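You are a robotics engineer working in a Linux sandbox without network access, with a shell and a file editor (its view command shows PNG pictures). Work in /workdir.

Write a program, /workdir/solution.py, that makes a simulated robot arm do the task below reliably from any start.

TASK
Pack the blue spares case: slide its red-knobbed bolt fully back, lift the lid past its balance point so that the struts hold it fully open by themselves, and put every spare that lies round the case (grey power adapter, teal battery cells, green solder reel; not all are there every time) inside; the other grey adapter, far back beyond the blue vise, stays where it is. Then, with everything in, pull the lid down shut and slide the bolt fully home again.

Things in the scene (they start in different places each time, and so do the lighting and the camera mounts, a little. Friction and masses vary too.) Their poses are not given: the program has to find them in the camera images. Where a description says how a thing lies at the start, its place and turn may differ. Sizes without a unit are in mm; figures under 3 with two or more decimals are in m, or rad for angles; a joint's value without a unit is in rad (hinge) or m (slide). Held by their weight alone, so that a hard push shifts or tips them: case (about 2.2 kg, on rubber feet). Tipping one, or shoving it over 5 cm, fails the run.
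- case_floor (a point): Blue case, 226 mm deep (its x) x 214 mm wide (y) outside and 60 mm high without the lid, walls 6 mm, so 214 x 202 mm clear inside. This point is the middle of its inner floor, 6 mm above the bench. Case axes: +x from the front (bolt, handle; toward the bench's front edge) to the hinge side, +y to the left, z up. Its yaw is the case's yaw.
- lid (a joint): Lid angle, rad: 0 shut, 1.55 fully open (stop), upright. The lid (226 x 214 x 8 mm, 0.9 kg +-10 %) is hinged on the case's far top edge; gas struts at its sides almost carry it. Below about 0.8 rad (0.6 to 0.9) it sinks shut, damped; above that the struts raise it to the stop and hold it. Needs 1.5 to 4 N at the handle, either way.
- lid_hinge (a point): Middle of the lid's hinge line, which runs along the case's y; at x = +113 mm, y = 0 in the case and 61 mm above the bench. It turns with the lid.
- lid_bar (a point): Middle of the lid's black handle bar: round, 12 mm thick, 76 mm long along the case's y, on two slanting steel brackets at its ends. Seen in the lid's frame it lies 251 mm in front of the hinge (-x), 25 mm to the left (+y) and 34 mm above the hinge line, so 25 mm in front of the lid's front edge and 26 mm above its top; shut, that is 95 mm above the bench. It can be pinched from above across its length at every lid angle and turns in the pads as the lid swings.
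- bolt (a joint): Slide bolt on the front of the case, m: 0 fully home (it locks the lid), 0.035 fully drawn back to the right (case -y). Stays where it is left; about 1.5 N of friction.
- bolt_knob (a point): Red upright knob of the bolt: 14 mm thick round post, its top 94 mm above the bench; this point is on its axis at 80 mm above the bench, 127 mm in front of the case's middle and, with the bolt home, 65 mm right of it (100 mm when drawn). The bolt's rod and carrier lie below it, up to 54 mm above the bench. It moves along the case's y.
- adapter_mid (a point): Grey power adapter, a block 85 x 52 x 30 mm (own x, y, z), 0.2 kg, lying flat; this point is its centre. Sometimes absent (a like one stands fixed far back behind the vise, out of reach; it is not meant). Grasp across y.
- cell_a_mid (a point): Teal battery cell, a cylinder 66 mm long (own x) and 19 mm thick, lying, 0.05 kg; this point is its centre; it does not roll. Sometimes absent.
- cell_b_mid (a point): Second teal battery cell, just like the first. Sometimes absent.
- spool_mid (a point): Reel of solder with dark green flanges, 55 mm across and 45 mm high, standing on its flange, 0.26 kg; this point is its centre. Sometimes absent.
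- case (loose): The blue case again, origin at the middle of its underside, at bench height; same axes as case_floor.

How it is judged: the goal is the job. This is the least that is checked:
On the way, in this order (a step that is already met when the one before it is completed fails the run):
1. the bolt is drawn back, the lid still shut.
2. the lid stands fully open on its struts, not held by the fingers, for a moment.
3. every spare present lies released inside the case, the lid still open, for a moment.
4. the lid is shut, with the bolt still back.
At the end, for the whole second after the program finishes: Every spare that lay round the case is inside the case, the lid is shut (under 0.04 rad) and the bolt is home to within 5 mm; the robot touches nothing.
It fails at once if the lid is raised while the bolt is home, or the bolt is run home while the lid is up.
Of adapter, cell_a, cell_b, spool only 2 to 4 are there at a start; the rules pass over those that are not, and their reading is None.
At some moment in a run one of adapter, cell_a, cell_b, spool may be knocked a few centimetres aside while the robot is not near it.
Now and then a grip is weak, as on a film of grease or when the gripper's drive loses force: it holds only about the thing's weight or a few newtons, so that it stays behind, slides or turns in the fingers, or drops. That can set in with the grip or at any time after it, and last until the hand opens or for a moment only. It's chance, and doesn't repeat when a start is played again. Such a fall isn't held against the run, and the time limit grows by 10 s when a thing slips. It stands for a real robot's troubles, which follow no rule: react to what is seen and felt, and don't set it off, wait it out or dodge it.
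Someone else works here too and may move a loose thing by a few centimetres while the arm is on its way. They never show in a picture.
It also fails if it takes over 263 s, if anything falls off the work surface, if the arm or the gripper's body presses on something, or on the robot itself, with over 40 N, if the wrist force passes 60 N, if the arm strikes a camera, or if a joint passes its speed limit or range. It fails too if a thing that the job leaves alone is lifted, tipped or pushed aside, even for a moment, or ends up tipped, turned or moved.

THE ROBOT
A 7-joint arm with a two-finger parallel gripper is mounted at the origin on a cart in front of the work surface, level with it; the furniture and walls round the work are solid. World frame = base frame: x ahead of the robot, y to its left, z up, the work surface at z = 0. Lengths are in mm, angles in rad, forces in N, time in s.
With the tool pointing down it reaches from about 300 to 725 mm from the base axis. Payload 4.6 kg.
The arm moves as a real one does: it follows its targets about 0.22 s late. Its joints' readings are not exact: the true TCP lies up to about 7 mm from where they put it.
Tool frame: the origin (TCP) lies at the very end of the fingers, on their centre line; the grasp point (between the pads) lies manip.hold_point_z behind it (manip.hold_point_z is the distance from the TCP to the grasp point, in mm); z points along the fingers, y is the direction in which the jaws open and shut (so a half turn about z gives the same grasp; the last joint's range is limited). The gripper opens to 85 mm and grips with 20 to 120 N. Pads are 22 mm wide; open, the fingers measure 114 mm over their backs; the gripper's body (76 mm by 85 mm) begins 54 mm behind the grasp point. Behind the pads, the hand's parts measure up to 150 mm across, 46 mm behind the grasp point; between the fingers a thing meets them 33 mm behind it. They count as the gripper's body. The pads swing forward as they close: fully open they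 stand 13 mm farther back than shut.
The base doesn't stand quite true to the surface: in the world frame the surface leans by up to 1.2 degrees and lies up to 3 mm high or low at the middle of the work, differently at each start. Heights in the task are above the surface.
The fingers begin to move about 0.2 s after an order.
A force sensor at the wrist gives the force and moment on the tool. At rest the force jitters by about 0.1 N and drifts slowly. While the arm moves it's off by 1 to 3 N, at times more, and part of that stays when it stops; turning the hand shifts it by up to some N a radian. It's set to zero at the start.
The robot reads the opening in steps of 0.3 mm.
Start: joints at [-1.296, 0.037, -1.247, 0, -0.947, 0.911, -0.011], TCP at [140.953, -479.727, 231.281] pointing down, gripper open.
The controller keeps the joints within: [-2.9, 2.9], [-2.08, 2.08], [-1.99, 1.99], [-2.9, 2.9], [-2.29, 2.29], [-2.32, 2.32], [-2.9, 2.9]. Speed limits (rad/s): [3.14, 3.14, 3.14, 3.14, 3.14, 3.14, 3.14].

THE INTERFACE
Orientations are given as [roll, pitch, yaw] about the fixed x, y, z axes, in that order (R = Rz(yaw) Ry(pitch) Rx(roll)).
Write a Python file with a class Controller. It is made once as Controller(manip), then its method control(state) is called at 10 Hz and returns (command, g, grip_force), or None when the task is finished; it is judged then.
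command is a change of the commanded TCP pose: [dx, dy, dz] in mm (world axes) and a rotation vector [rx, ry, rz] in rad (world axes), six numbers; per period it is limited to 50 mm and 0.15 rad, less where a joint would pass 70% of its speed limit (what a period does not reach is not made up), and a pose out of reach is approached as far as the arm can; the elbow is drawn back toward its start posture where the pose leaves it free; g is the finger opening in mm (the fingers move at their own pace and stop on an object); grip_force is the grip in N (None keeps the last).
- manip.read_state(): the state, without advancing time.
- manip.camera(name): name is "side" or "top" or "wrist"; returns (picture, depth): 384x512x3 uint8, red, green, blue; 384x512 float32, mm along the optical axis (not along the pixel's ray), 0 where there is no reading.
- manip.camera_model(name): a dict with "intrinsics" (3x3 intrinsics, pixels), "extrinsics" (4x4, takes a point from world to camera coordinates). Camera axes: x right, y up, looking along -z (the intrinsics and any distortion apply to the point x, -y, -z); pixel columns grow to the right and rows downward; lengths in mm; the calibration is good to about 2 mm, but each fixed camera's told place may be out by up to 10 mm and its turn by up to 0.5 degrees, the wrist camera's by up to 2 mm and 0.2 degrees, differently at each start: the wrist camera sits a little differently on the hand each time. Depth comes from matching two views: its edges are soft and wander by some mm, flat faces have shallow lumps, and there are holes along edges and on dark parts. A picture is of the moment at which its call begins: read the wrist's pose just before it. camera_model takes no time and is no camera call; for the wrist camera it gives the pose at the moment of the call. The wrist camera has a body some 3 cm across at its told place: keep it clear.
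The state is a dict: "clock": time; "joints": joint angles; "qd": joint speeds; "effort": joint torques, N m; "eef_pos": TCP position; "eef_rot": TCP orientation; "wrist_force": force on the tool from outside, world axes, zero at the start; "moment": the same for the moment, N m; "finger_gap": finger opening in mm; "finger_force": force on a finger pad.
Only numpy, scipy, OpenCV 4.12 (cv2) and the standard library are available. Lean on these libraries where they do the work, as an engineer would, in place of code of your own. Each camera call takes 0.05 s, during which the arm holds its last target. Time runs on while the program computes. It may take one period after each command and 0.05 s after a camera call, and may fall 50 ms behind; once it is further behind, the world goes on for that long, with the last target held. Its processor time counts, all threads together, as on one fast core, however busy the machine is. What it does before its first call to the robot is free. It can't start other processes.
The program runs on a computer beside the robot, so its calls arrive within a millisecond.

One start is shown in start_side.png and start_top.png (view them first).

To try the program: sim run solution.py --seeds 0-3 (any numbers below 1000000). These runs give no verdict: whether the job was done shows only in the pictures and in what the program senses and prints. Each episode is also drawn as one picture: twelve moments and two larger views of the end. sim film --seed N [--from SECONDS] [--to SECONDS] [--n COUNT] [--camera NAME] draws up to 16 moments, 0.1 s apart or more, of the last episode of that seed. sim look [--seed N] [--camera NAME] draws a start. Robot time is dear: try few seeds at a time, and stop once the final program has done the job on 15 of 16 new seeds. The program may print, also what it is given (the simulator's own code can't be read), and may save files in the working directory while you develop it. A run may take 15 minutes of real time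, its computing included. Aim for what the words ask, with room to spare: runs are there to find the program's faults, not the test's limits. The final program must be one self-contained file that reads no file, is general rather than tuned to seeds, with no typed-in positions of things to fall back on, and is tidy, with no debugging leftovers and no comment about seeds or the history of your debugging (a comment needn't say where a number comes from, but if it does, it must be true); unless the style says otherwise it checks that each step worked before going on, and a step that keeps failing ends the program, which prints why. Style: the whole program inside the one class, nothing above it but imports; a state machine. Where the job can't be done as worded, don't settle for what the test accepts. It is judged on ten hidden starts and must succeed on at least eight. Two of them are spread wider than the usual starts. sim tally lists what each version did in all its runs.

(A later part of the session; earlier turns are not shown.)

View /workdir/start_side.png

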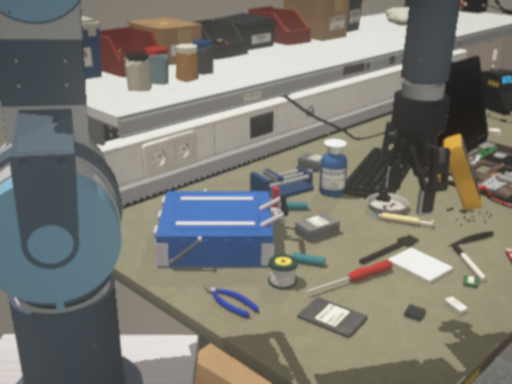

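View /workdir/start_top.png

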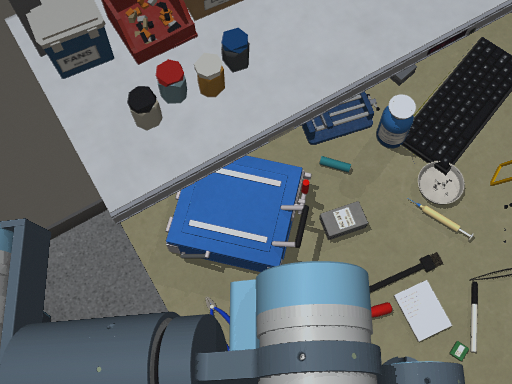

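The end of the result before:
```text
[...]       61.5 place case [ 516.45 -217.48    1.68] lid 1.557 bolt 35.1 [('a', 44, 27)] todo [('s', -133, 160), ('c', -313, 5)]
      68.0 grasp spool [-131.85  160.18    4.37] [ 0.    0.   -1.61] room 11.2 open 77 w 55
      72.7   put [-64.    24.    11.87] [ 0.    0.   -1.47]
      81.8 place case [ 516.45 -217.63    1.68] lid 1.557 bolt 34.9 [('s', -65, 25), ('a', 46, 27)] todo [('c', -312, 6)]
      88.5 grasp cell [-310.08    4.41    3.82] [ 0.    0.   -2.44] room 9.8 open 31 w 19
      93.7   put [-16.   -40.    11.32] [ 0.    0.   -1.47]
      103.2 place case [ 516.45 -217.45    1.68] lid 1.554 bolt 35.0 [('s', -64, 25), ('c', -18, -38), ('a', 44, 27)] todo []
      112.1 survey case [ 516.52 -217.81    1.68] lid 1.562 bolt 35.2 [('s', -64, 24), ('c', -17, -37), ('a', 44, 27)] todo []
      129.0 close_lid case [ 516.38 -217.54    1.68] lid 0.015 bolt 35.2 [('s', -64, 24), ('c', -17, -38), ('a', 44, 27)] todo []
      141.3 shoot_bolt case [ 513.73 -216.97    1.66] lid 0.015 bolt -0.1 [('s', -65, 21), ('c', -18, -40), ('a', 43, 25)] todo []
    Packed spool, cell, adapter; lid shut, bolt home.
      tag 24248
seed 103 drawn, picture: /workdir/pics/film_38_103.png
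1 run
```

```bash
cd /workdir && wc -l solution.py && cat solution.py | head -520
```

```bash
cd /workdir && sed -n '521,1300p' solution.py | head -c 29000
```

```text
1032 solution.py
import itertools
from collections import Counter
from types import SimpleNamespace

import cv2
import numpy as np
from scipy.optimize import least_squares
from scipy.spatial import cKDTree
from scipy.spatial.transform import Rotation


class Controller:
    """Packs the spares case. A state machine:

        find_case -> draw_bolt -> open_lid -> survey -> close_lid -> shoot_bolt -> done
                                              survey <-> pick <-> place

    Each state is a generator that yields one command per period and returns the name of the
    next state. A state that fails raises Setback and is repeated by way of the state recover.

    Lengths are in mm. Points are in the bench frame (the world frame levelled to the measured
    surface) unless they are called local, which is the case's frame. A pose is
    [x, y, z, roll, pitch, yaw] of the TCP, with roll = pitch = 0 for fingers straight down.

    The shelf over the case is not treated as an obstacle: the lid itself swings through it.
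    """

    PERIOD = 0.1
    MAX_FAILURES = 5

    # The case, in its own frame.
    HALF = np.array([113.0, 107.0])
    WALL, FLOOR, RIM, LID_THICKNESS, LID_LENGTH = 6.0, 6.0, 60.0, 8.0, 226.0
    HINGE = np.array([113.0, 0.0, 61.0])
    BAR = np.array([-251.0, 25.0, 34.0])
    LID_OPEN = 1.55
    KNOB = np.array([-127.0, -65.0, 80.0])
    KNOB_TOP, BOLT_TOP, BOLT_TRAVEL = 94.0, 54.0, 35.0

    # What passes, by camera, for a shut lid, an open lid and a bolt at its stop.
    SEEN_SHUT, SEEN_OPEN, BOLT_TOLERANCE = 0.035, 1.45, 3.0

    # The spares in packing order: size, most there can be, depth of the grasp and preferred local
    # places. The first one goes to the back, since a loaded hand can only see the front half.
    SPARES = {
        "adapter": SimpleNamespace(size=(85, 52, 30), most=1, depth=23, slots=[(-52, 32)]),
        "spool": SimpleNamespace(size=(55, 55, 45), most=1, depth=36, slots=[(-60, 36)]),
        "cell": SimpleNamespace(size=(66, 19, 19), most=2, depth=15, slots=[(-56, -56), (-56, -16)]),
    }
    FIRST_SLOT = (48, 24)
    FEWEST_SPARES = 2

    # Wrist camera views: its local position and the hand's pitch toward the case.
    CASE_VIEW = (-225, 0, 335, 0.40)
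    SURVEY_VIEWS = [(-210, -160, 265, 0.35), (-345, -100, 410, -0.04),
                    (-345, 100, 410, -0.04), (-200, 150, 330, 0.30)]

    # The robot: hand, working heights of the TCP, reach and speeds.
    FULL_OPEN, RELEASE, GRIP = 85.0, 10.0, 20.0
    HOVER, CARRY = 115.0, 130.0
    SHOULDER, WRIST_TO_TCP, WRIST_REACH = np.array([0.0, 0.0, 295.0]), 368.0, (300.0, 788.0)
    FARTHEST = 850.0  # from the base axis; a leaning hand can take a spare this far out
    FAST, NEAR, CREEP = 250.0, 70.0, 15.0
    TURN_RATE = 1.0

    class Setback(Exception):
        """A step did not work; the text says why."""

    def __init__(self, manip):
        self.manip = manip
        self.state, self.task = "find_case", None
        self.resume = None
        self.failures = Counter()
        self.sensed = None
        self.target, self.commanded = None, None
        self.opening = self.FULL_OPEN
        self.bench_tilt, self.bench_height = Rotation.identity(), 0.0
        self.case = None
        self.lid, self.bolt = 0.0, 0.0
        self.sightings = []
        self.refuted = []
        self.packed = []
        self.expected = Counter()
        self.held = None
        self.pixels = np.mgrid[:384, :512].astype(np.float32)

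    def control(self, state):
        self.sensed = state
        if self.target is None:
            self.adopt_pose()
        while self.state != "done":
            self.task = self.task or getattr(self, self.state)()
            try:
                return next(self.task), self.opening, self.GRIP
            except StopIteration as end:
                self.state = end.value
            except self.Setback as setback:
                self.state = self.after_setback(setback)
            self.task = None
        return None

    def after_setback(self, reason):
        """Choose the next state after a failed step: recover and repeat it, or give up."""
        print(f"{self.sensed['clock']:.1f} s, {self.state}: {reason}")
        self.failures[self.state] += 1
        if self.failures[self.state] >= self.MAX_FAILURES:
            print(f"Giving up: {self.state} keeps failing ({reason}).")
            return "done"
        if self.state != "recover":
            self.resume = self.state
        return "recover"

    # ------------------------------------------------------------------ states

    def find_case(self):
        """Find the case roughly with the fixed cameras, then exactly with the wrist camera."""
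        if self.case is None:
            views = []
            for name in ("top", "side"):
                views.append(self.capture(name))
                yield from self.wait(0.1)
            self.case = self.rough_case(views)
        yield from self.inspect()
        return "draw_bolt"

    def draw_bolt(self):
        """Slide the bolt fully back."""
        yield from self.slide_bolt(self.BOLT_TRAVEL)
        return "open_lid"

    def open_lid(self):
        """Lift the lid nearly upright and let the struts take it to the stop."""
        if self.lid < self.SEEN_OPEN:
            if self.bolt < self.BOLT_TRAVEL - self.BOLT_TOLERANCE:
                return "draw_bolt"
            yield from self.swing_lid(self.LID_OPEN - 0.08)
            yield from self.inspect()
        if self.lid < self.SEEN_OPEN:
            raise self.Setback(f"the lid stands at {self.lid:.2f} rad, not open")
        return "survey"

    def survey(self):
        """Look all round the case for spares; with none left, count those inside."""
        self.sightings = []
        for camera in self.SURVEY_VIEWS:
            yield from self.travel(self.view_pose(*camera))
            self.note_sightings(self.find_spares(self.capture("wrist")))
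        if self.sightings:
            return "pick"
        yield from self.take_stock()
        if self.sightings:
            return "pick"
        if self.missing() or len(self.packed) < self.FEWEST_SPARES:
            raise self.Setback(f"a spare is missing; the case holds {[s.kind for s in self.packed]}")
        return "close_lid"

    def pick(self):
        """Take the next spare. One with little room round it waits for the others to go."""
        if not self.sightings:
            return "survey"
        sighting = min(self.sightings, key=lambda s: (s.cramped, list(self.SPARES).index(s.kind)))
        self.forget(sighting)
        spare, obstacles, grasp = yield from self.study(sighting)
        if spare is None:
            self.refuted.append(sighting)
            return "pick"
        self.forget(spare)
        others_first = not sighting.cramped and any(not s.cramped for s in self.sightings)
        spare.cramped = grasp.room < 4
        self.sightings.append(spare)
        self.expected[spare.kind] = min(max(self.expected[spare.kind], self.count_packed(spare.kind) + 1),
                                        self.SPARES[spare.kind].most)
        if spare.cramped and others_first:
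            return "pick"
        if grasp.room < 1.5:
            yield from self.nudge(spare, obstacles)
            raise self.Setback(f"no room for the fingers at the {spare.kind}; pushed it aside")

        self.opening = grasp.opening
        yield from self.travel(self.backed_off(grasp.pose, self.HOVER))
        yield from self.wait_for_fingers()
        yield from self.move(self.backed_off(grasp.pose, min(spare.top + 22, self.HOVER)),
                             self.NEAR * (1.5 if grasp.room > 6 else 0.5))
        if not self.still_there(spare):
            raise self.Setback(f"the {spare.kind} has been moved")
        yield from self.move(grasp.pose, self.CREEP * (2 if grasp.room > 6 else 0.8), limit=8)
        yield from self.pinch(grasp.width, 10, spare.kind)
        self.held = grasp
        # Closing presses the spare on the bench, so the force changes a lot as it lifts off.
        yield from self.move(self.backed_off(grasp.pose, grasp.pose[2] + 8), self.CREEP * 2, 40, settle=False)
        yield from self.wait(0.1)
        yield from self.move(self.backed_off(grasp.pose, self.CARRY), self.NEAR * 1.7, settle=False)
        self.check_hold()
        return "place"

    def place(self):
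        """Set the held spare down on a free part of the case's floor and see that it is in."""
        grasp, spare = self.held, self.held.spare
        before = self.count_packed(spare.kind)
        contents = list(self.packed)
        if contents:
            contents += yield from self.look_into_case()
            self.check_hold()
        goal = self.plan_place(grasp, contents)
        yield from self.travel(self.above(goal, self.CARRY), self.FAST * 0.7)
        self.check_hold()
        touchdown = max(goal[2], self.FLOOR + grasp.pose[2] - spare.floor)
        yield from self.move(self.above(goal, touchdown + 28), self.NEAR, settle=False)
        yield from self.approach(goal, self.CREEP, 6)
        yield from self.release(self.RELEASE)
        yield from self.move(self.above(goal, self.HOVER), self.NEAR * 2, settle=False)
        self.forget(spare)
        yield from self.take_stock()
        if self.count_packed(spare.kind) <= before:
            raise self.Setback(f"the {spare.kind} does not lie in the case")
        del self.failures["pick"], self.failures["place"]
        return "pick"

    def close_lid(self):
        """Pull the lid down, after making sure that the bolt is still back."""
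        if self.lid > self.SEEN_SHUT:
            yield from self.slide_bolt(self.BOLT_TRAVEL)
            yield from self.swing_lid(0.03)
            yield from self.inspect()
        if self.lid > self.SEEN_SHUT:
            raise self.Setback(f"the lid stands at {self.lid:.2f} rad, not shut")
        return "shoot_bolt"

    def shoot_bolt(self):
        """Slide the bolt fully home."""
        if self.lid > self.SEEN_SHUT:
            return "close_lid"
        yield from self.slide_bolt(0.0)
        print(f"Packed {', '.join(s.kind for s in self.packed)}; lid shut, bolt home.")
        return "done"

    def recover(self):
        """Get clear, look at the case again and go back to the step that failed."""
        yield from self.settle()
        if self.held is not None and self.sensed["finger_gap"] > 8:
            height = max(self.target[2], self.CARRY)
            yield from self.move(self.above(self.target, height), self.NEAR, limit=30)
            return "place"
        if self.case is None:
            return "find_case"
        yield from self.release(self.RELEASE)
        height = max(self.target[2], self.HOVER)
        yield from self.move(self.backed_off(self.target, height), self.NEAR * 1.5, limit=30, settle=False)
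        yield from self.settle()
        self.adopt_pose()
        yield from self.take_stock() if self.resume in ("pick", "place") else self.inspect()
        return "pick" if self.resume == "place" else self.resume

    # ------------------------------------------------------------------ spares

    def viewpoints(self, sighting):
        """Two poses from which to look at a spare, the better first: from above, and aslant from
        the side away from the case, which shows what lies under the bolt."""
        local = self.to_local(np.r_[sighting.centre, 0])[:2]
        outward = local - np.clip(local, -self.HALF, self.HALF)
        distance = np.linalg.norm(outward)
        aligned = 0.0 if sighting.round else self.wrap(2 * (sighting.yaw - self.case[2])) / 2
        facing = np.arctan2(-outward[1], -outward[0]) if distance > 0 else 0.0
        poses = [self.pose(*sighting.centre, 10, 0, pitch, self.case[2] + np.pi + np.clip(turn, -1.0, 1.5))
                 for pitch, turn in ((0.0, aligned), (0.3, facing))]
        return [self.backed_off(pose, self.HOVER) for pose in poses[::-1 if 0 < distance < 40 else 1]]

    def study(self, sighting):
        """Look closely at a sighted spare and plan its grasp, looking again if the grasp lies
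        away from the viewpoint. Gives the spare, the obstacles and the grasp, or three Nones."""
        self.opening = self.FULL_OPEN
        spare, obstacles, grasp = None, None, None
        hover, second_choice = self.viewpoints(sighting)
        for look in range(3):
            yield from self.travel(self.within_reach(hover))
            view = self.capture("wrist")
            seen = [s for s in self.find_spares(view) if s.kind == sighting.kind and not s.inside]
            if not seen:
                if look > 0:
                    break
                hover = second_choice
                continue
            nearest = min(seen, key=lambda s: np.linalg.norm(s.centre - (spare or sighting).centre))
            if spare is None or nearest.whole or not (spare.whole and self.lies_within(nearest, spare)):
                spare = nearest
            obstacles = self.obstacles_round(spare, view)
            grasp = self.plan_grasp(spare, obstacles)
            previous, hover = hover, self.backed_off(grasp.pose, self.HOVER)
            if np.linalg.norm(hover[:3] - previous[:3]) < 20 and abs(hover[5] - previous[5]) < 0.6:
                break
        return spare, obstacles, grasp

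    def nudge(self, spare, obstacles):
        """Push a spare toward open bench with the shut fingers."""
        start, end = self.plan_nudge(spare, obstacles)
        self.opening = 1.0
        yield from self.travel(self.backed_off(start, self.HOVER))
        yield from self.wait_for_fingers()
        yield from self.move(self.backed_off(start, min(spare.top + 10, self.HOVER)), self.NEAR * 0.7)
        yield from self.move(start, self.CREEP, limit=8)
        yield from self.approach(end, self.CREEP * 1.3, 10)
        yield from self.move(self.target + 0.1 * (start - end), self.CREEP * 2, limit=30)

    def look_into_case(self):
        """The spares seen in the case from above."""
        lookout = self.pose(*self.from_local([25, 0, self.CARRY]), yaw=self.case[2] + np.pi)
        yield from self.travel(lookout, self.FAST * 0.7)
        return [s for s in self.find_spares(self.capture("wrist"), self.RIM + 20) if s.floor > 0]

    def take_stock(self):
        """Count the packed spares; if some are missing, look behind the front wall too."""
        yield from self.inspect()
        if self.missing() or (not self.sightings and len(self.packed) < self.FEWEST_SPARES):
            seen = yield from self.look_into_case()
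            for kind in self.SPARES:
                found = [s for s in seen if s.kind == kind and s.inside]
                if len(found) > self.count_packed(kind):
                    self.packed = [s for s in self.packed if s.kind != kind] + found

    def missing(self):
        return self.expected - Counter(spare.kind for spare in self.packed)

    def count_packed(self, kind):
        return sum(spare.kind == kind for spare in self.packed)

    @staticmethod
    def is_same(spare, other):
        return spare.kind == other.kind and np.linalg.norm(spare.centre - other.centre) < 30

    def forget(self, spare):
        self.sightings = [s for s in self.sightings if not self.is_same(s, spare)]

    def note_sightings(self, spares):
        """List the spares outside the case, except where two close looks have found nothing."""
        for spare in spares:
            known = any(self.is_same(spare, s) for s in self.sightings)
            if not (spare.inside or known or sum(self.is_same(spare, s) for s in self.refuted) >= 2):
                self.sightings.append(spare)

    # ------------------------------------------------------------------ bolt and lid

    def slide_bolt(self, goal):
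        """Pinch the knob, jaws along the slide, push it to its stop and check by sight."""
        if abs(self.bolt - goal) < self.BOLT_TOLERANCE:
            return
        way = np.sign(goal - self.bolt)

        def at(bolt, z=self.KNOB_TOP - 19):
            x, y, _ = self.from_local(self.KNOB - [0, bolt, 0])
            return self.pose(x, y, z, yaw=self.case[2] + np.pi)

        self.opening = 40
        yield from self.travel(at(self.bolt, self.HOVER - 5))
        knob = self.find_knob(self.capture("wrist"))
        shift = np.r_[knob - at(self.bolt)[:2], np.zeros(4)]
        if np.linalg.norm(shift) > 8:
            raise self.Setback("the knob is not where it was seen")
        yield from self.move(at(self.bolt) + shift, self.CREEP * 2, limit=8)
        yield from self.pinch(14, 4, "knob")
        if abs(goal - self.bolt) > 6:
            yield from self.approach(at(goal - 5 * way) + shift, self.CREEP * 1.5, 10)
        yield from self.approach(at(goal + 4 * way) + shift, self.CREEP / 3, 5)
        yield from self.release(self.RELEASE)
        yield from self.move(self.backed_off(self.target, self.HOVER), self.NEAR * 1.5, settle=False)
        yield from self.inspect()
        if abs(self.bolt - goal) >= self.BOLT_TOLERANCE:
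            raise self.Setback(f"the bolt stands at {self.bolt:.0f} mm, not {goal:.0f} mm")

    def bar_at(self, angle):
        return self.from_local(self.HINGE + Rotation.from_rotvec([0, angle, 0]).apply(self.BAR))

    def swing_lid(self, goal):
        """Pinch the handle and lead it round the hinge, yielding to forces across the arc."""
        def at(angle):
            return self.pose(*(self.bar_at(angle) - [0, 0, 14]), yaw=self.case[2] - np.pi / 2)

        start = self.LID_OPEN if self.lid > self.SEEN_OPEN else self.lid
        start = 0.0 if start < self.SEEN_SHUT else start
        self.opening = 48
        hover = self.above(at(start), at(start)[2] + 45)
        if 0.0 < start < self.LID_OPEN:
            yield from self.move(self.above(self.target, max(hover[2], self.target[2])), settle=False)
        yield from self.travel(hover)
        yield from self.move(at(start), self.CREEP * 3, limit=8)
        unloaded = self.force()
        yield from self.pinch(12, 4, "handle")
        give, fault = np.zeros(6), None
        for share in self.profile(abs(goal - start) / 0.25, 1.0):
            angle = start + share * (goal - start)
            load = self.force() - unloaded
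            if self.sensed["finger_gap"] < 6:
                fault = "the handle slipped out of the fingers"
            elif np.linalg.norm(load) > 22:
                fault = f"the lid resists with {np.linalg.norm(load):.0f} N"
            if fault:
                yield from self.halt()
                break
            along = self.bar_at(angle + 0.01) - self.bar_at(angle - 0.01)
            along /= np.linalg.norm(along)
            across = load - along * (load @ along)
            give[:3] += 0.05 * across * max(0.0, 1 - 2.5 / (np.linalg.norm(across) + 1e-6))
            yield self.step_to(at(angle) + give)
        yield from self.settle()
        yield from self.release(30)
        clear = at(self.LID_OPEN if angle > 0.4 else angle)[2] + 50
        yield from self.move(self.backed_off(self.target, clear), self.NEAR * 1.5, settle=False)
        if fault:
            raise self.Setback(fault)

    # ------------------------------------------------------------------ motion

    def pose(self, x, y, z, roll=0.0, pitch=0.0, yaw=0.0):
        """A pose whose yaw lies within half a turn of the arm's bearing, as the last joint's does."""
        bearing = np.arctan2(y, x)
        return np.array([x, y, z, roll, pitch, bearing + self.wrap(yaw - bearing)])

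    @staticmethod
    def wrap(angle):
        return (angle + np.pi) % (2 * np.pi) - np.pi

    @staticmethod
    def attitude(pose):
        return Rotation.from_euler("xyz", pose[3:] + [np.pi, 0, 0])

    def backed_off(self, pose, height):
        """The pose shifted along its fingers to the given height."""
        axis = self.attitude(pose).apply([0, 0, 1])
        return pose + np.r_[axis * (height - pose[2]) / axis[2], np.zeros(3)]

    @staticmethod
    def above(pose, height):
        """The pose shifted straight up to the given height."""
        return np.r_[pose[:2], height, pose[3:]]

    def view_pose(self, x, y, z, pitch):
        """The pose that puts the wrist camera at a local point, looking toward the case."""
        pose = self.pose(*self.from_local([x, y, z]), pitch=pitch, yaw=self.case[2] + np.pi)
        state = self.manip.read_state()
        camera = np.linalg.inv(self.manip.camera_model("wrist")["extrinsics"])[:3, 3]
        mount = Rotation.from_euler("xyz", state["eef_rot"]).inv().apply(camera - state["eef_pos"])
        pose[:3] -= self.attitude(pose).apply(mount)
        return self.within_reach(pose)

    def wrist_at(self, pose):
        return pose[:3] - self.attitude(pose).apply([0, 0, self.WRIST_TO_TCP])

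    def within_reach(self, pose):
        """The pose, shifted along the arm's bearing if its wrist is too near or too far."""
        x, y, z = self.wrist_at(pose) - self.SHOULDER
        radius = np.hypot(x, y)
        wanted = np.clip(radius, self.WRIST_REACH[0], np.sqrt(self.WRIST_REACH[1] ** 2 - z ** 2))
        return pose + np.r_[x, y, np.zeros(4)] * (wanted / radius - 1)

    def reachable(self, pose):
        """Whether the arm can come down to the pose along the fingers, last joint included."""
        high = self.backed_off(pose, self.CARRY)
        x, y, _ = self.wrist_at(high)
        return abs(pose[5] - np.arctan2(y, x)) < 2.4 and np.allclose(self.within_reach(high), high)

    def measured_pose(self):
        position = self.to_bench(self.sensed["eef_pos"])
        attitude = self.bench_tilt.inv() * Rotation.from_euler("xyz", self.sensed["eef_rot"])
        roll, pitch, yaw = attitude.as_euler("xyz")
        return self.pose(*position, self.wrap(roll - np.pi), pitch, yaw)

    def adopt_pose(self):
        """At rest, the commanded pose is the measured one."""
        self.target = self.measured_pose()
        self.commanded = self.sensed["eef_pos"], Rotation.from_euler("xyz", self.sensed["eef_rot"])

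    def force(self):
        return self.bench_tilt.inv().apply(self.sensed["wrist_force"])

    def step_to(self, pose):
        """The command that takes the commanded pose to the given one."""
        position = self.bench_tilt.apply(pose[:3]) + [0, 0, self.bench_height]
        attitude = self.bench_tilt * self.attitude(pose)
        command = np.r_[position - self.commanded[0], (attitude * self.commanded[1].inv()).as_rotvec()]
        self.target, self.commanded = pose, (position, attitude)
        return command

    def profile(self, cruise_time, ramp_time=0.3):
        """Shares of the way done, period by period, with a trapezoid speed profile."""
        speed = np.convolve(np.ones(int(cruise_time / self.PERIOD) + 1),
                            np.ones(round(ramp_time / self.PERIOD)))
        return np.cumsum(speed) / speed.sum()

    def wait(self, seconds):
        for _ in range(round(seconds / self.PERIOD)):
            yield np.zeros(6)

    def settle(self):
        yield from self.wait(0.3)
        for _ in range(12):
            if np.abs(self.sensed["qd"]).max() < 0.012:
                break
            yield from self.wait(0.1)

    def halt(self):
        """Take the target back to just before where the arm is now."""
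        here = self.measured_pose()
        ahead = self.target[:3] - here[:3]
        here[:3] -= 0.5 * ahead / max(np.linalg.norm(ahead), 0.5)
        yield self.step_to(here)

    def advance(self, goal, speed, limit):
        """Go straight toward a pose; stop at the limit of force against the motion, or at a
        larger force from any side. True on contact."""
        start, unloaded = self.target, self.force()
        way = goal - start
        length = np.linalg.norm(way[:3]) + 1e-6
        for share in self.profile(max(length / speed, np.linalg.norm(way[3:]) / self.TURN_RATE)):
            load = self.force() - unloaded
            if -load @ way[:3] / length > limit or np.linalg.norm(load) > max(limit, 15):
                yield from self.halt()
                return True
            yield self.step_to(start + share * way)
        return False

    def approach(self, goal, speed, limit):
```

```text
        """A slow move that may end in contact."""
        yield from self.advance(goal, speed, limit)
        yield from self.wait(0.3)

    def move(self, goal, speed=FAST, limit=15, settle=True):
        """A move through free space; contact is a setback."""
        if (yield from self.advance(goal, speed, limit)):
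            raise self.Setback("the hand ran into something")
        if settle:
            yield from self.settle()
            if np.linalg.norm(self.measured_pose()[:3] - goal[:3]) > 4:
                self.adopt_pose()
                raise self.Setback("the arm did not reach its target")

    def travel(self, goal, speed=FAST):
        """Move to a pose. Long moves turn and change height only well in front of the hinge."""
        def in_front(pose):
            x, y, z = self.to_local(pose[:3])
            return np.r_[self.from_local([min(x, -20), y, z]), pose[3:]]

        if np.linalg.norm(goal[:3] - self.target[:3]) > 25 or abs(goal[5] - self.target[5]) > 0.2:
            for end in (self.target, goal):
                if np.linalg.norm(in_front(end) - end) > 1:
                    yield from self.move(in_front(end), speed, settle=False)
        yield from self.move(goal, speed)

    def wait_for_fingers(self):
        for count in range(20):
            gap = self.sensed["finger_gap"]
            if abs(gap - self.opening) < 1.5:
                return
            yield from self.wait(0.1)
            if count >= 4 and abs(self.sensed["finger_gap"] - gap) < 0.2:
                return

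    def pinch(self, width, tolerance, name):
        self.opening = 0.0
        yield from self.wait_for_fingers()
        yield from self.wait(0.1)
        if abs(self.sensed["finger_gap"] - width) > tolerance:
            raise self.Setback(f"the fingers closed to {self.sensed['finger_gap']:.0f} mm on the {name}")

    def release(self, margin):
        if self.opening == 0:
            self.opening = min(self.sensed["finger_gap"] + margin, self.FULL_OPEN)
            yield from self.wait_for_fingers()
        self.held = None

    def check_hold(self):
        if self.sensed["finger_gap"] < 8:
            raise self.Setback(f"the {self.held.spare.kind} slipped out of the fingers")

    # ------------------------------------------------------------------ planning

    @staticmethod
    def tip_setback(gap):
        """How far behind the TCP the fingertips stand at a given opening."""
        return 57 - np.sqrt(57 ** 2 - max(gap / 2 - 5, 0) ** 2)

    def hand_boxes(self, opening, width):
        """The room the hand sweeps as it comes in along its fingers and closes to a width:
        rows of (x from, x to, half width, distance behind the TCP at which the box begins)."""
        half, tip = opening / 2, self.tip_setback(width)
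        return np.array([(-11, 11, half + 9, tip), (-11, 11, half + 15, tip + 15),
                         (-14, 14, half + 24, tip + 38), (-15, 15, half + 33, tip + 45),
                         (-15, 15, 45, 54), (-15, 15, 55, 63), (-20, 20, 64, 72),
                         (-38, 38, 43, 72), (0, 85, 25, 122)])

    def clearance(self, pose, boxes, obstacles):
        """Least distance from the obstacle points to the boxes; negative for an overlap."""
        x, y, z = ((obstacles - pose[:3]) @ self.attitude(pose).as_matrix()).T[:, :, None]
        gaps = np.stack([np.maximum(boxes[:, 0] - x, x - boxes[:, 1]),
                         np.abs(y) - boxes[:, 2], boxes[:, 3] + z])
        outside = np.linalg.norm(np.maximum(gaps, 0), axis=0)
        return (outside + np.minimum(gaps.max(axis=0), 0)).min(initial=100)

    def case_obstacles(self):
        """Points on the rim, the walls, the bolt and the open lid."""
        hx, hy = self.HALF
        knob_x, knob_y = self.KNOB[0], self.KNOB[1] - self.bolt
        xs, ys = np.linspace(-hx, hx, 30), np.linspace(-hy, hy, 28)
        grids = [(xs, [-hy, self.WALL - hy, hy - self.WALL, hy], [self.RIM]),
                 ([-hx, self.WALL - hx, hx - self.WALL], ys, [self.RIM]),
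                 (xs[::2], [-hy, hy], [15, 38]), ([-hx], ys[::2], [15, 38]),
                 ([knob_x - 9, knob_x], np.linspace(-hy - 12, -25, 16), [self.BOLT_TOP]),
                 ([knob_x - 7, knob_x + 7], [knob_y - 7, knob_y + 7], [70, 82, self.KNOB_TOP]),
                 ([hx - 6], ys[::3], self.HINGE[2] + np.linspace(40, self.LID_LENGTH, 4))]
        return self.from_local([point for grid in grids for point in itertools.product(*grid)])

    @staticmethod
    def thinned(points, cell=5.0):
        """The highest point in each cell of a grid on the bench."""
        points = points[np.argsort(-points[:, 2])]
        keys = np.floor(points[:, :2] / cell).astype(int) @ [4096, 1]
        return points[np.unique(keys, return_index=True)[1]]

    def footprint(self, spare):
        """Points that cover a spare's top."""
        grid = np.array(list(itertools.product(np.linspace(-0.5, 0.5, 13), np.linspace(-0.5, 0.5, 9), [0])))
        if spare.round:
            grid /= np.maximum(2 * np.linalg.norm(grid, axis=1, keepdims=True), 1)
        return self.turned(grid * [spare.length, spare.width, 0], spare.yaw) + [*spare.centre, spare.top]

    def obstacles_round(self, spare, view):
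        """The case and whatever else is seen to stand up near a spare."""
        points = view.points[view.sharp & ~self.case_pixels(view)]
        points = points[(points[:, 2] > self.floor_under(points) + 5) & (points[:, 2] < self.HOVER - 20)]
        others = self.thinned(points[~self.on_footprint(points, spare, 7)])
        obstacles = np.vstack([others, self.case_obstacles()])
        return obstacles[np.linalg.norm(obstacles[:, :2] - spare.centre, axis=1) < 200]

    def grasp_options(self, spare):
        """Ways to take a spare, cheapest first: upright, central, deep and wide open is best."""
        turns = np.arange(16) * np.pi / 8 if spare.round else (0, np.pi)
        jaws = [(turn, spare.width, spare.length) for turn in turns]
        if not spare.round and spare.length < self.FULL_OPEN - 12:
            jaws += [(turn, spare.length, spare.width) for turn in (np.pi / 2, -np.pi / 2)]
        leans = [(0, pitch) for pitch in (0, 0.25, -0.25, 0.45, -0.45, 0.6, -0.6)]
        leans += [] if spare.round else [(roll, 0) for roll in (0.13, -0.13, 0.25, -0.25)]
        depth = self.SPARES[spare.kind].depth
        options = []
        for (turn, width, length), (roll, pitch), bite, margin in itertools.product(
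                jaws, leans, {depth, max(0.55 * depth, 13)}, (22, 12)):
            yaw = self.pose(*spare.centre, 0, yaw=spare.yaw + turn)[5]
            cost = (14 * abs(roll) + 8 * abs(pitch) + 0.25 * (depth - bite) + 0.3 * (22 - margin)
                    + 0.8 * abs(yaw - self.target[5]) + 3 * (width > length) + 1.5 * (pitch < 0))
            for shift in (0,) if spare.round else (0, 0.15, -0.15, 0.3, -0.3):
                options.append((cost + 18 * abs(shift), roll, pitch, yaw, width, length, bite, margin, shift))
        return sorted(options)

    def plan_grasp(self, spare, obstacles):
        """The grasp that best trades its cost against the room round the hand."""
        best = None
        for cost, roll, pitch, yaw, width, length, bite, margin, shift in self.grasp_options(spare):
            if best is not None and best.score >= 10 - cost:
                break
            slant = abs(np.sin(roll))
            span = width * np.cos(roll) + spare.height * slant
            tip = max(spare.top - bite, spare.floor + 3.5 + 11 * abs(np.sin(pitch)) + (span / 2 + 8) * slant)
            overlap = spare.top - tip - width / 2 * slant
            aim = spare.top - (spare.height / 2 if roll else min(bite / 2, 9))
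            centre = spare.centre + shift * length * np.array([np.cos(yaw), np.sin(yaw)])
            pose = self.backed_off(np.r_[centre, aim, roll, pitch, yaw],
                                   tip - self.tip_setback(width) * np.cos(pitch))
            opening = min(span + margin, self.FULL_OPEN)
            room = self.clearance(pose, self.hand_boxes(opening, width), obstacles)
            score = min(room, 10) - cost - 3 * max(4 - room, 0) - max(12 - overlap, 0)
            if overlap > 8 and (best is None or score > best.score) and self.reachable(pose):
                best = SimpleNamespace(score=score, room=room, pose=pose, opening=opening,
                                       width=width, length=length, spare=spare)
        if best is None:
            raise self.Setback(f"the {spare.kind} is out of reach")
        return best

    def plan_nudge(self, spare, obstacles):
        """Start and end pose of a push on one of a spare's sides that leaves it with most room."""
        boxes, body = self.hand_boxes(0, 0), self.footprint(spare)[:, :2]
        nearest = cKDTree(obstacles[:, :2])
        height = max(spare.floor + 10, spare.top - 20)
        best_score, best = -np.inf, None
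        for side, slant, quarter, pitch, stroke in itertools.product(
                range(4), (0, 0.5, -0.5), range(4), (0, 0.3, -0.3, 0.6, -0.6), (55, 35)):
            normal = spare.yaw + side * np.pi / 2
            extent = (spare.width if side % 2 else spare.length) / 2 + 22
            behind = spare.centre - extent * np.array([np.cos(normal), np.sin(normal)])
            push = stroke * np.array([np.cos(normal + slant), np.sin(normal + slant)])
            start = self.pose(*behind, height, 0, pitch, normal + quarter * np.pi / 2)
            path = [start + np.r_[share * push, np.zeros(4)] for share in (0, 0.3, 0.6, 1)]
            room = min(self.clearance(pose, boxes, obstacles) for pose in path)
            freed = nearest.query(body + push * (1 - 11 / stroke))[0]
            score = (min(room, 8) + min(freed.min(), 30) + 0.3 * min(freed.mean(), 70)
                     - 10 * abs(pitch) - 0.5 * abs(start[5] - self.target[5]))
            if room > 2 and score > best_score and self.reachable(start) and self.reachable(path[-1]):
                best_score, best = score, (start, path[-1])
        if best is None:
            raise self.Setback(f"no room to grasp or push the {spare.kind}")
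        return best

    def plan_place(self, grasp, contents):
        """The pose nearest to one of the spare's slots that leaves room for it and the hand,
        if need be by letting go a little above the floor."""
        spare = grasp.spare
        endwise = grasp.width > grasp.length + 15
        pitch = 0.0 if endwise else grasp.pose[4]
        held_at = self.attitude(grasp.pose).inv().apply(
            np.r_[spare.centre, spare.top - spare.height / 2] - grasp.pose[:3])
        hand = self.hand_boxes(min(grasp.width + self.RELEASE, self.FULL_OPEN), grasp.width)
        body = np.array([(-grasp.length / 2, grasp.length / 2, grasp.width / 2, -100)])
        obstacles = np.vstack([self.case_obstacles()] + [
            self.thinned(np.vstack([s.points, self.footprint(s)]), 4.0) for s in contents])
        slots = np.array(self.SPARES[spare.kind].slots if contents else [self.FIRST_SLOT])
        options = []
        for x, y in itertools.product(range(-88, 89, 8), range(-80, 81, 8)):
            astray = 0.07 * np.linalg.norm(slots - (x, y), axis=1).min()
            options += [(astray + 0.25 * drop + 2 * (quarter % 2 != endwise) + 0.5 * (quarter != 2),
                         x, y, quarter, drop) for quarter in range(4) for drop in (0, 7, 16)]
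        best_score, best_room, best = -np.inf, -np.inf, None
        for cost, x, y, quarter, drop in sorted(options):
            if best_score >= 9 - cost:
                break
            centre = self.from_local([x, y, self.FLOOR + 1.5 + drop + spare.height / 2])
            level = self.pose(*centre, yaw=self.case[2] + quarter * np.pi / 2)
            room = self.clearance(level, body, obstacles)
            if room < 0:
                continue
            pose = level + [0, 0, 0, 0, pitch, 0]
            pose[:3] -= self.attitude(pose).apply(held_at)
            room = min(room, self.clearance(pose, hand, obstacles))
            score = min(room, 9) - cost - 3 * max(6 - room, 0)
            if score > best_score and self.reachable(pose):
                best_score, best_room, best = score, room, pose
        if best_room < 0:
            raise self.Setback(f"no free place in the case for the {spare.kind}")
        return best

    # ------------------------------------------------------------------ frames

    @staticmethod
    def turned(points, yaw):
        c, s = np.cos(yaw), np.sin(yaw)
        return np.asarray(points) @ np.array([[c, s, 0], [-s, c, 0], [0, 0, 1]])

    def to_bench(self, points):
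        return (points - [0, 0, self.bench_height]) @ self.bench_tilt.as_matrix()

    def to_local(self, points, case=None):
        x, y, yaw = self.case if case is None else case
        return self.turned(points - np.array([x, y, 0]), -yaw)

    def from_local(self, points):
        return self.turned(points, self.case[2]) + [*self.case[:2], 0]

    def floor_under(self, points):
        """Height of what a thing would lie on at these points: the case's floor or the bench."""
        return self.FLOOR * (np.abs(self.to_local(points)[:, :2]) < self.HALF - self.WALL / 2).all(axis=1)

    # ------------------------------------------------------------------ vision

    def capture(self, name):
        """One picture as bench points with colour classes. Wrist pictures also level the bench."""
        model = self.manip.camera_model(name)
        picture, depth = self.manip.camera(name)
        return self.interpret(picture, depth, model, level=name == "wrist")

    def interpret(self, picture, depth, model, level):
        (fx, _, cx), (_, fy, cy), _ = model["intrinsics"]
        camera = np.linalg.inv(model["extrinsics"])
        rows, columns = self.pixels
        depth = cv2.medianBlur(depth, 3)
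        rays = np.dstack([(columns - cx) / fx, (cy - rows) / fy, -np.ones_like(rows)]) @ camera[:3, :3].T
        world = rays * depth[..., None] + camera[:3, 3]
        valid = depth > 0
        sharp = valid & (cv2.morphologyEx(depth, cv2.MORPH_GRADIENT, np.ones((3, 3))) < 0.03 * depth)
        if level:
            self.level_bench(world[::4, ::4][sharp[::4, ::4]])
        hue, saturation, value = cv2.split(cv2.cvtColor(picture, cv2.COLOR_RGB2HSV))

        def colour(low, high, least):
            return ((hue.astype(int) - low) % 180 <= high - low) & (saturation > least) & (value > 20)

        return SimpleNamespace(points=self.to_bench(world), eye=self.to_bench(camera[:3, 3]),
                               rays=rays @ self.bench_tilt.as_matrix(), hand=valid & (depth < 170),
                               valid=valid, sharp=sharp, blue=colour(98, 122, 110),
                               teal=colour(76, 98, 70), green=colour(32, 86, 45),
                               yellow=colour(20, 35, 150), red=colour(170, 188, 140))

    def level_bench(self, world):
        """Fit the bench plane to the world points that lie near the present estimate of it."""
        if self.case is not None:
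            world = world - np.outer(self.floor_under(self.to_bench(world)), [0, 0, 1])
        height = self.to_bench(world)[:, 2]
        near = np.abs(height) < 16
        if near.sum() < 1000:
            return
        world, height = world[near], height[near]
        basis = np.c_[world[:, :2], np.ones(len(world))]
        error = height - np.median(height)
        for band in (6, 3, 2, 1.5):
            keep = np.abs(error) < band
            plane = np.linalg.lstsq(basis[keep], world[keep, 2], rcond=None)[0]
            error = world[:, 2] - basis @ plane
        if np.hypot(*plane[:2]) < 0.05:
            self.bench_tilt = Rotation.from_rotvec([plane[1], -plane[0], 0])
            self.bench_height = plane[2]

    @staticmethod
    def clusters(points, join, least_width=0, cell=2.0):
        """Group points by their footprints on the bench: (area, mask of members), largest first.
        Gaps narrower than join are bridged and parts thinner than least_width are dropped."""
        if len(points) < 20:
            return []
        pad = int(join / cell) + 2
        index = ((points[:, :2] - points[:, :2].min(axis=0)) / cell).astype(int) + pad
        grid = np.zeros(index.max(axis=0) + pad + 1, np.uint8)
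        grid[tuple(index.T)] = 1
        for operation, size in ((cv2.MORPH_CLOSE, join), (cv2.MORPH_OPEN, least_width)):
            kernel = cv2.getStructuringElement(cv2.MORPH_ELLIPSE, (int(size / cell) | 1,) * 2)
            grid = cv2.morphologyEx(grid, operation, kernel)
        count, labels, stats, _ = cv2.connectedComponentsWithStats(grid)
        label = labels[tuple(index.T)]
        groups = [(stats[i, cv2.CC_STAT_AREA] * cell ** 2, label == i) for i in range(1, count)]
        return sorted((g for g in groups if g[1].sum() >= 20), key=lambda g: -g[0])

    @staticmethod
    def rectangle(points):
        """Centre, length, width and direction of the smallest rectangle round a footprint."""
        centre, (length, width), degrees = cv2.minAreaRect(points[:, :2].astype(np.float32))
        if length < width:
            length, width, degrees = width, length, degrees + 90
        return np.array(centre), length, width, np.radians(degrees)

    def rough_case(self, views):
        """The case's pose from its blue lid; the red knob tells which side is the front."""
        def within(colour, low, high):
            points = np.vstack([view.points[view.valid & getattr(view, colour)] for view in views])
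            return points[(points[:, 2] > low) & (points[:, 2] < high)
                          & (np.hypot(*points[:, :2].T) < self.FARTHEST)]

        blue, knobs = within("blue", 48, 92), within("red", 35, 115)
        lids = self.clusters(blue, join=24, least_width=40, cell=4.0)
        if not lids or lids[0][0] < 2 * self.HALF.prod() or len(knobs) == 0:
            raise self.Setback("the fixed cameras do not see the case and its knob")
        centre, _, _, yaw = self.rectangle(blue[lids[0][1]])
        guesses = [np.r_[centre, self.wrap(yaw + quarter * np.pi / 2)] for quarter in range(4)]
        return max(guesses, key=lambda case: np.exp(
            -np.linalg.norm((self.to_local(knobs, case) - self.KNOB)[:, :2], axis=1) / 25).sum())

    def inspect(self):
        """Look at the case from the front: its pose, the lid, the bolt and what lies in it.
        Look again if the case has moved far or the lid is still swinging."""
        self.opening = self.FULL_OPEN
        for _ in range(8):
            yield from self.travel(self.view_pose(*self.CASE_VIEW))
            view = self.capture("wrist")
            case, lid = self.case, self.lid
            self.lid = self.measure_lid(view)
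            if not 0.06 < self.lid < 0.9:
                self.case = self.fit_case(view)
                self.lid = self.measure_lid(view)
            swinging = self.SEEN_SHUT < self.lid < self.SEEN_OPEN and abs(self.lid - lid) > 0.004
            if not swinging and np.linalg.norm(self.case[:2] - case[:2]) < 20:
                break
        self.bolt = self.KNOB[1] - self.to_local(np.r_[self.find_knob(view), 0])[1]
        if self.lid > self.SEEN_OPEN:
            spares = self.find_spares(view)
            self.packed = [spare for spare in spares if spare.inside]
            self.note_sightings(spares)

    def measure_lid(self, view):
        """The lid's angle, from the bearing of its blue face about the hinge."""
        x, y, z = (self.to_local(view.points[view.blue & view.sharp]) - self.HINGE).T
        radius = np.hypot(x, z)
        face = (np.abs(y) < 90) & (z > 3) & (radius > 45) & (radius < 215)
        if face.sum() < 300:
            raise self.Setback("the lid cannot be seen")
        bearing = np.arctan2(z, -x)[face]
        eye = self.to_local(view.eye) - self.HINGE
        if np.median(bearing) < np.arctan2(eye[2], -eye[0]):
            bearing -= np.arcsin(self.LID_THICKNESS / radius[face])
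        return np.median(bearing)

    def fit_case(self, view):
        """Fit the case's pose to the depth of its front and the outline of its top: that of the
        lid when it is shut, else that of the side walls."""
        shut = self.lid < 0.1
        top = self.HINGE[2] + self.LID_THICKNESS if shut else self.RIM
        points = view.points[view.blue & view.sharp]
        x, y, z = self.to_local(points).T
        front = points[(np.abs(x + self.HALF[0]) < 55) & (np.abs(y) < 80) & (z > 28) & (z < top - 4)]
        contours, _ = cv2.findContours(view.blue.astype(np.uint8), cv2.RETR_EXTERNAL, cv2.CHAIN_APPROX_NONE)
        outline = np.zeros(view.blue.shape, np.uint8)
        cv2.drawContours(outline, [c for c in contours if len(c) > 400], -1, 1)
        outline[cv2.dilate(view.hand.astype(np.uint8), np.ones((11, 11))) > 0] = 0
        outline = self.at_height(view, view.rays[outline > 0], top)
        x, y, _ = self.to_local(outline).T
        sides = outline[(x > -95) & (x < 80) & (np.abs(np.abs(y) - self.HALF[1]) < 55)]
        back = outline[shut & (np.abs(x - self.HALF[0]) < 55) & (np.abs(y) < 70)]
        if len(front) + len(back) < 60 or len(sides) < 60:
            raise self.Setback("the case's walls cannot be seen")
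        front = front[::1 + len(front) // 300]

        def misfit(guess):
            # The colour mask shaves the outline, more so at the far edge, which is seen aslant.
            case, shaved = guess[:3], guess[3]
            return np.r_[self.to_local(front, case)[:, 0] + self.HALF[0],
                         self.to_local(back, case)[:, 0] - self.HALF[0] + 2 * shaved,
                         2 * (np.abs(self.to_local(sides, case)[:, 1]) - self.HALF[1] + shaved)]

        guess = np.r_[self.case, 0.0]
        for scale in (20.0, 3.0):
            fit = least_squares(misfit, guess, loss="cauchy", f_scale=scale, x_scale=[1, 1, 0.01, 1],
                                bounds=([-np.inf] * 3 + [-5], [np.inf] * 3 + [5]))
            guess = fit.x
        if np.median(np.abs(fit.fun)) > 5:
            raise self.Setback("the case does not fit what is seen")
        return guess[:3]

    def find_knob(self, view):
        """The knob's axis on the bench. Seen at the height of its top, the knob's red patch is
        that top with a tail toward the camera."""
        offset = self.to_local(view.points) - self.KNOB + [0, self.BOLT_TRAVEL / 2, 0]
        near = view.red & view.valid & (np.abs(offset) < (60, 75, 24)).all(axis=-1)
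        if near.sum() < 30:
            raise self.Setback("the knob cannot be seen")
        _, labels = cv2.connectedComponents(view.red.astype(np.uint8))
        patch = self.at_height(view, view.rays[labels == np.bincount(labels[near]).argmax()], self.KNOB_TOP)
        middle = patch.mean(axis=0)[:2]
        away = (middle - view.eye[:2]) / np.linalg.norm(middle - view.eye[:2])
        return middle + away * (np.percentile((patch[:, :2] - middle) @ away, 99.5) - 7)

    @staticmethod
    def at_height(view, rays, height):
        return view.eye + rays * (height - view.eye[2]) / rays[:, 2:]

    def case_pixels(self, view):
        """Pixels that belong to the case with its lid open: walls, lid, struts and bolt."""
        x, y, z = np.moveaxis(self.to_local(view.points), -1, 0)
        edge = np.maximum(np.abs(x) - self.HALF[0], np.abs(y) - self.HALF[1])
        walls = (edge > -self.WALL - 4) & (edge < 6) & (z < self.RIM + 5)
        bolt = (np.abs(x - self.KNOB[0]) < 14) & (y > -self.HALF[1] - 14) & (y < 5) & (z > 33)
        lid = (x > self.HALF[0] - 14) & (np.abs(y) < self.HALF[1] + 20)
        return walls | bolt | lid | (view.blue & (edge < 15))

    def find_spares(self, view, below=HOVER - 10):
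        """Spares within reach, told apart by colour, height and size."""
        points = view.points
        height = points[..., 2]
        reel = (view.green | view.yellow) & (height > 40)
        solid = view.sharp & (height > 22) & (height < below)
        solid &= np.hypot(points[..., 0], points[..., 1]) < self.FARTHEST + 100
        solid &= reel | ~(view.teal | view.blue | view.red | self.case_pixels(view))
        spares, other = [], ~reel
        tall = solid.copy()
        tall[solid] = height[solid] > self.floor_under(points[solid]) + 36
        for area, members in self.clusters(points[tall], join=8, least_width=24):
            if area > 900 and reel[tall][members].mean() > 0.04:
                spares.append(self.describe("spool", points[tall][members]))
                other &= ~self.on_footprint(points, spares[-1], 4)
                break
        teal = self.cell_points(view, view.teal & other, below)
        for area, members in self.clusters(teal, join=4, least_width=7):
            if area > 200:
                spares += [self.describe("cell", part) for part in self.split_cells(area, teal[members])]
        grey = points[solid & other]
        for area, members in self.clusters(grey, join=6, least_width=18):
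            spare = self.describe("adapter", grey[members])
            if area > 1200 and spare.length < 110 and spare.width < 70:
                spares.append(spare)
        return [spare for spare in spares if np.hypot(*spare.centre) < self.FARTHEST]

    def cell_points(self, view, mask, below):
        """Points of the teal patches. Depth is poor on thin things, so the footprint of a cell
        that lies flat is its outline in the picture, taken a little above its axis."""
        thickness = self.SPARES["cell"].size[2]
        count, labels = cv2.connectedComponents(
            cv2.morphologyEx(mask.astype(np.uint8), cv2.MORPH_OPEN, np.ones((4, 4))))
        found = [np.empty((0, 3))]
        for label in range(1, count):
            patch = labels == label
            points = view.points[patch & view.sharp]
            if len(points) < 25:
                continue
            floor = np.median(self.floor_under(points))
            middle, high = np.percentile(points[:, 2], [50, 80])
            if floor + 8 < middle and high < floor + thickness + 5:
                outline = self.at_height(view, view.rays[patch], floor + thickness * 2 / 3)
                found.append(outline + [0, 0, thickness / 3])
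            elif floor + 8 < middle < below:
                found.append(points)
        return np.vstack(found)

    def split_cells(self, area, points):
        """Two cells that touch show as one patch; part it between them."""
        centre, length, width, yaw = self.rectangle(points)
        if area < 1900 or (length < 110 and width < 32):
            return [points]
        side = self.turned(points - np.r_[centre, 0], -yaw)[:, 0 if length > 110 else 1] > 0
        return [points[side], points[~side]]

    def describe(self, kind, points):
        """A spare's footprint and height, and whether it lies properly in the case."""
        top = np.percentile(points[:, 2], 85 if kind == "cell" else 70)
        centre, length, width, yaw = self.rectangle(points)
        floor = np.median(self.floor_under(points))
        size = self.SPARES[kind].size
        highest = np.percentile(points[:, 2], 97)
        flat = floor + size[2] - 5 < top and highest < floor + size[2] + 5
        whole = length > size[0] - 7
        if flat:
            length, width = size[:2]
        elif kind == "spool":
            # Only the top of a toppled reel is seen; it is about as long as it is wide.
            length = width = np.mean(size)
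        return SimpleNamespace(kind=kind, centre=centre, length=length, width=width, yaw=yaw,
                               top=floor + size[2] if flat else highest, floor=floor,
                               height=size[2] if flat else max(size[1:]), points=points,
                               round=kind == "spool" and flat, whole=whole, cramped=False,
                               inside=floor > 0 and highest < self.RIM + 4)

    def still_there(self, spare):
        """Whether a new picture shows the spare within the footprint it had."""
        return any(seen.kind == spare.kind and self.lies_within(seen, spare)
                   for seen in self.find_spares(self.capture("wrist"), below=spare.top + 10))

    def lies_within(self, seen, spare):
        return self.on_footprint(seen.points, spare, 6).mean() > 0.88

    def on_footprint(self, points, spare, margin):
        offset = self.turned(points - np.r_[spare.centre, 0], -spare.yaw)[..., :2]
        if spare.round:
            return np.linalg.norm(offset, axis=-1) < spare.width / 2 + margin
        return (np.abs(offset) < np.array([spare.length, spare.width]) / 2 + margin).all(axis=-1)
```

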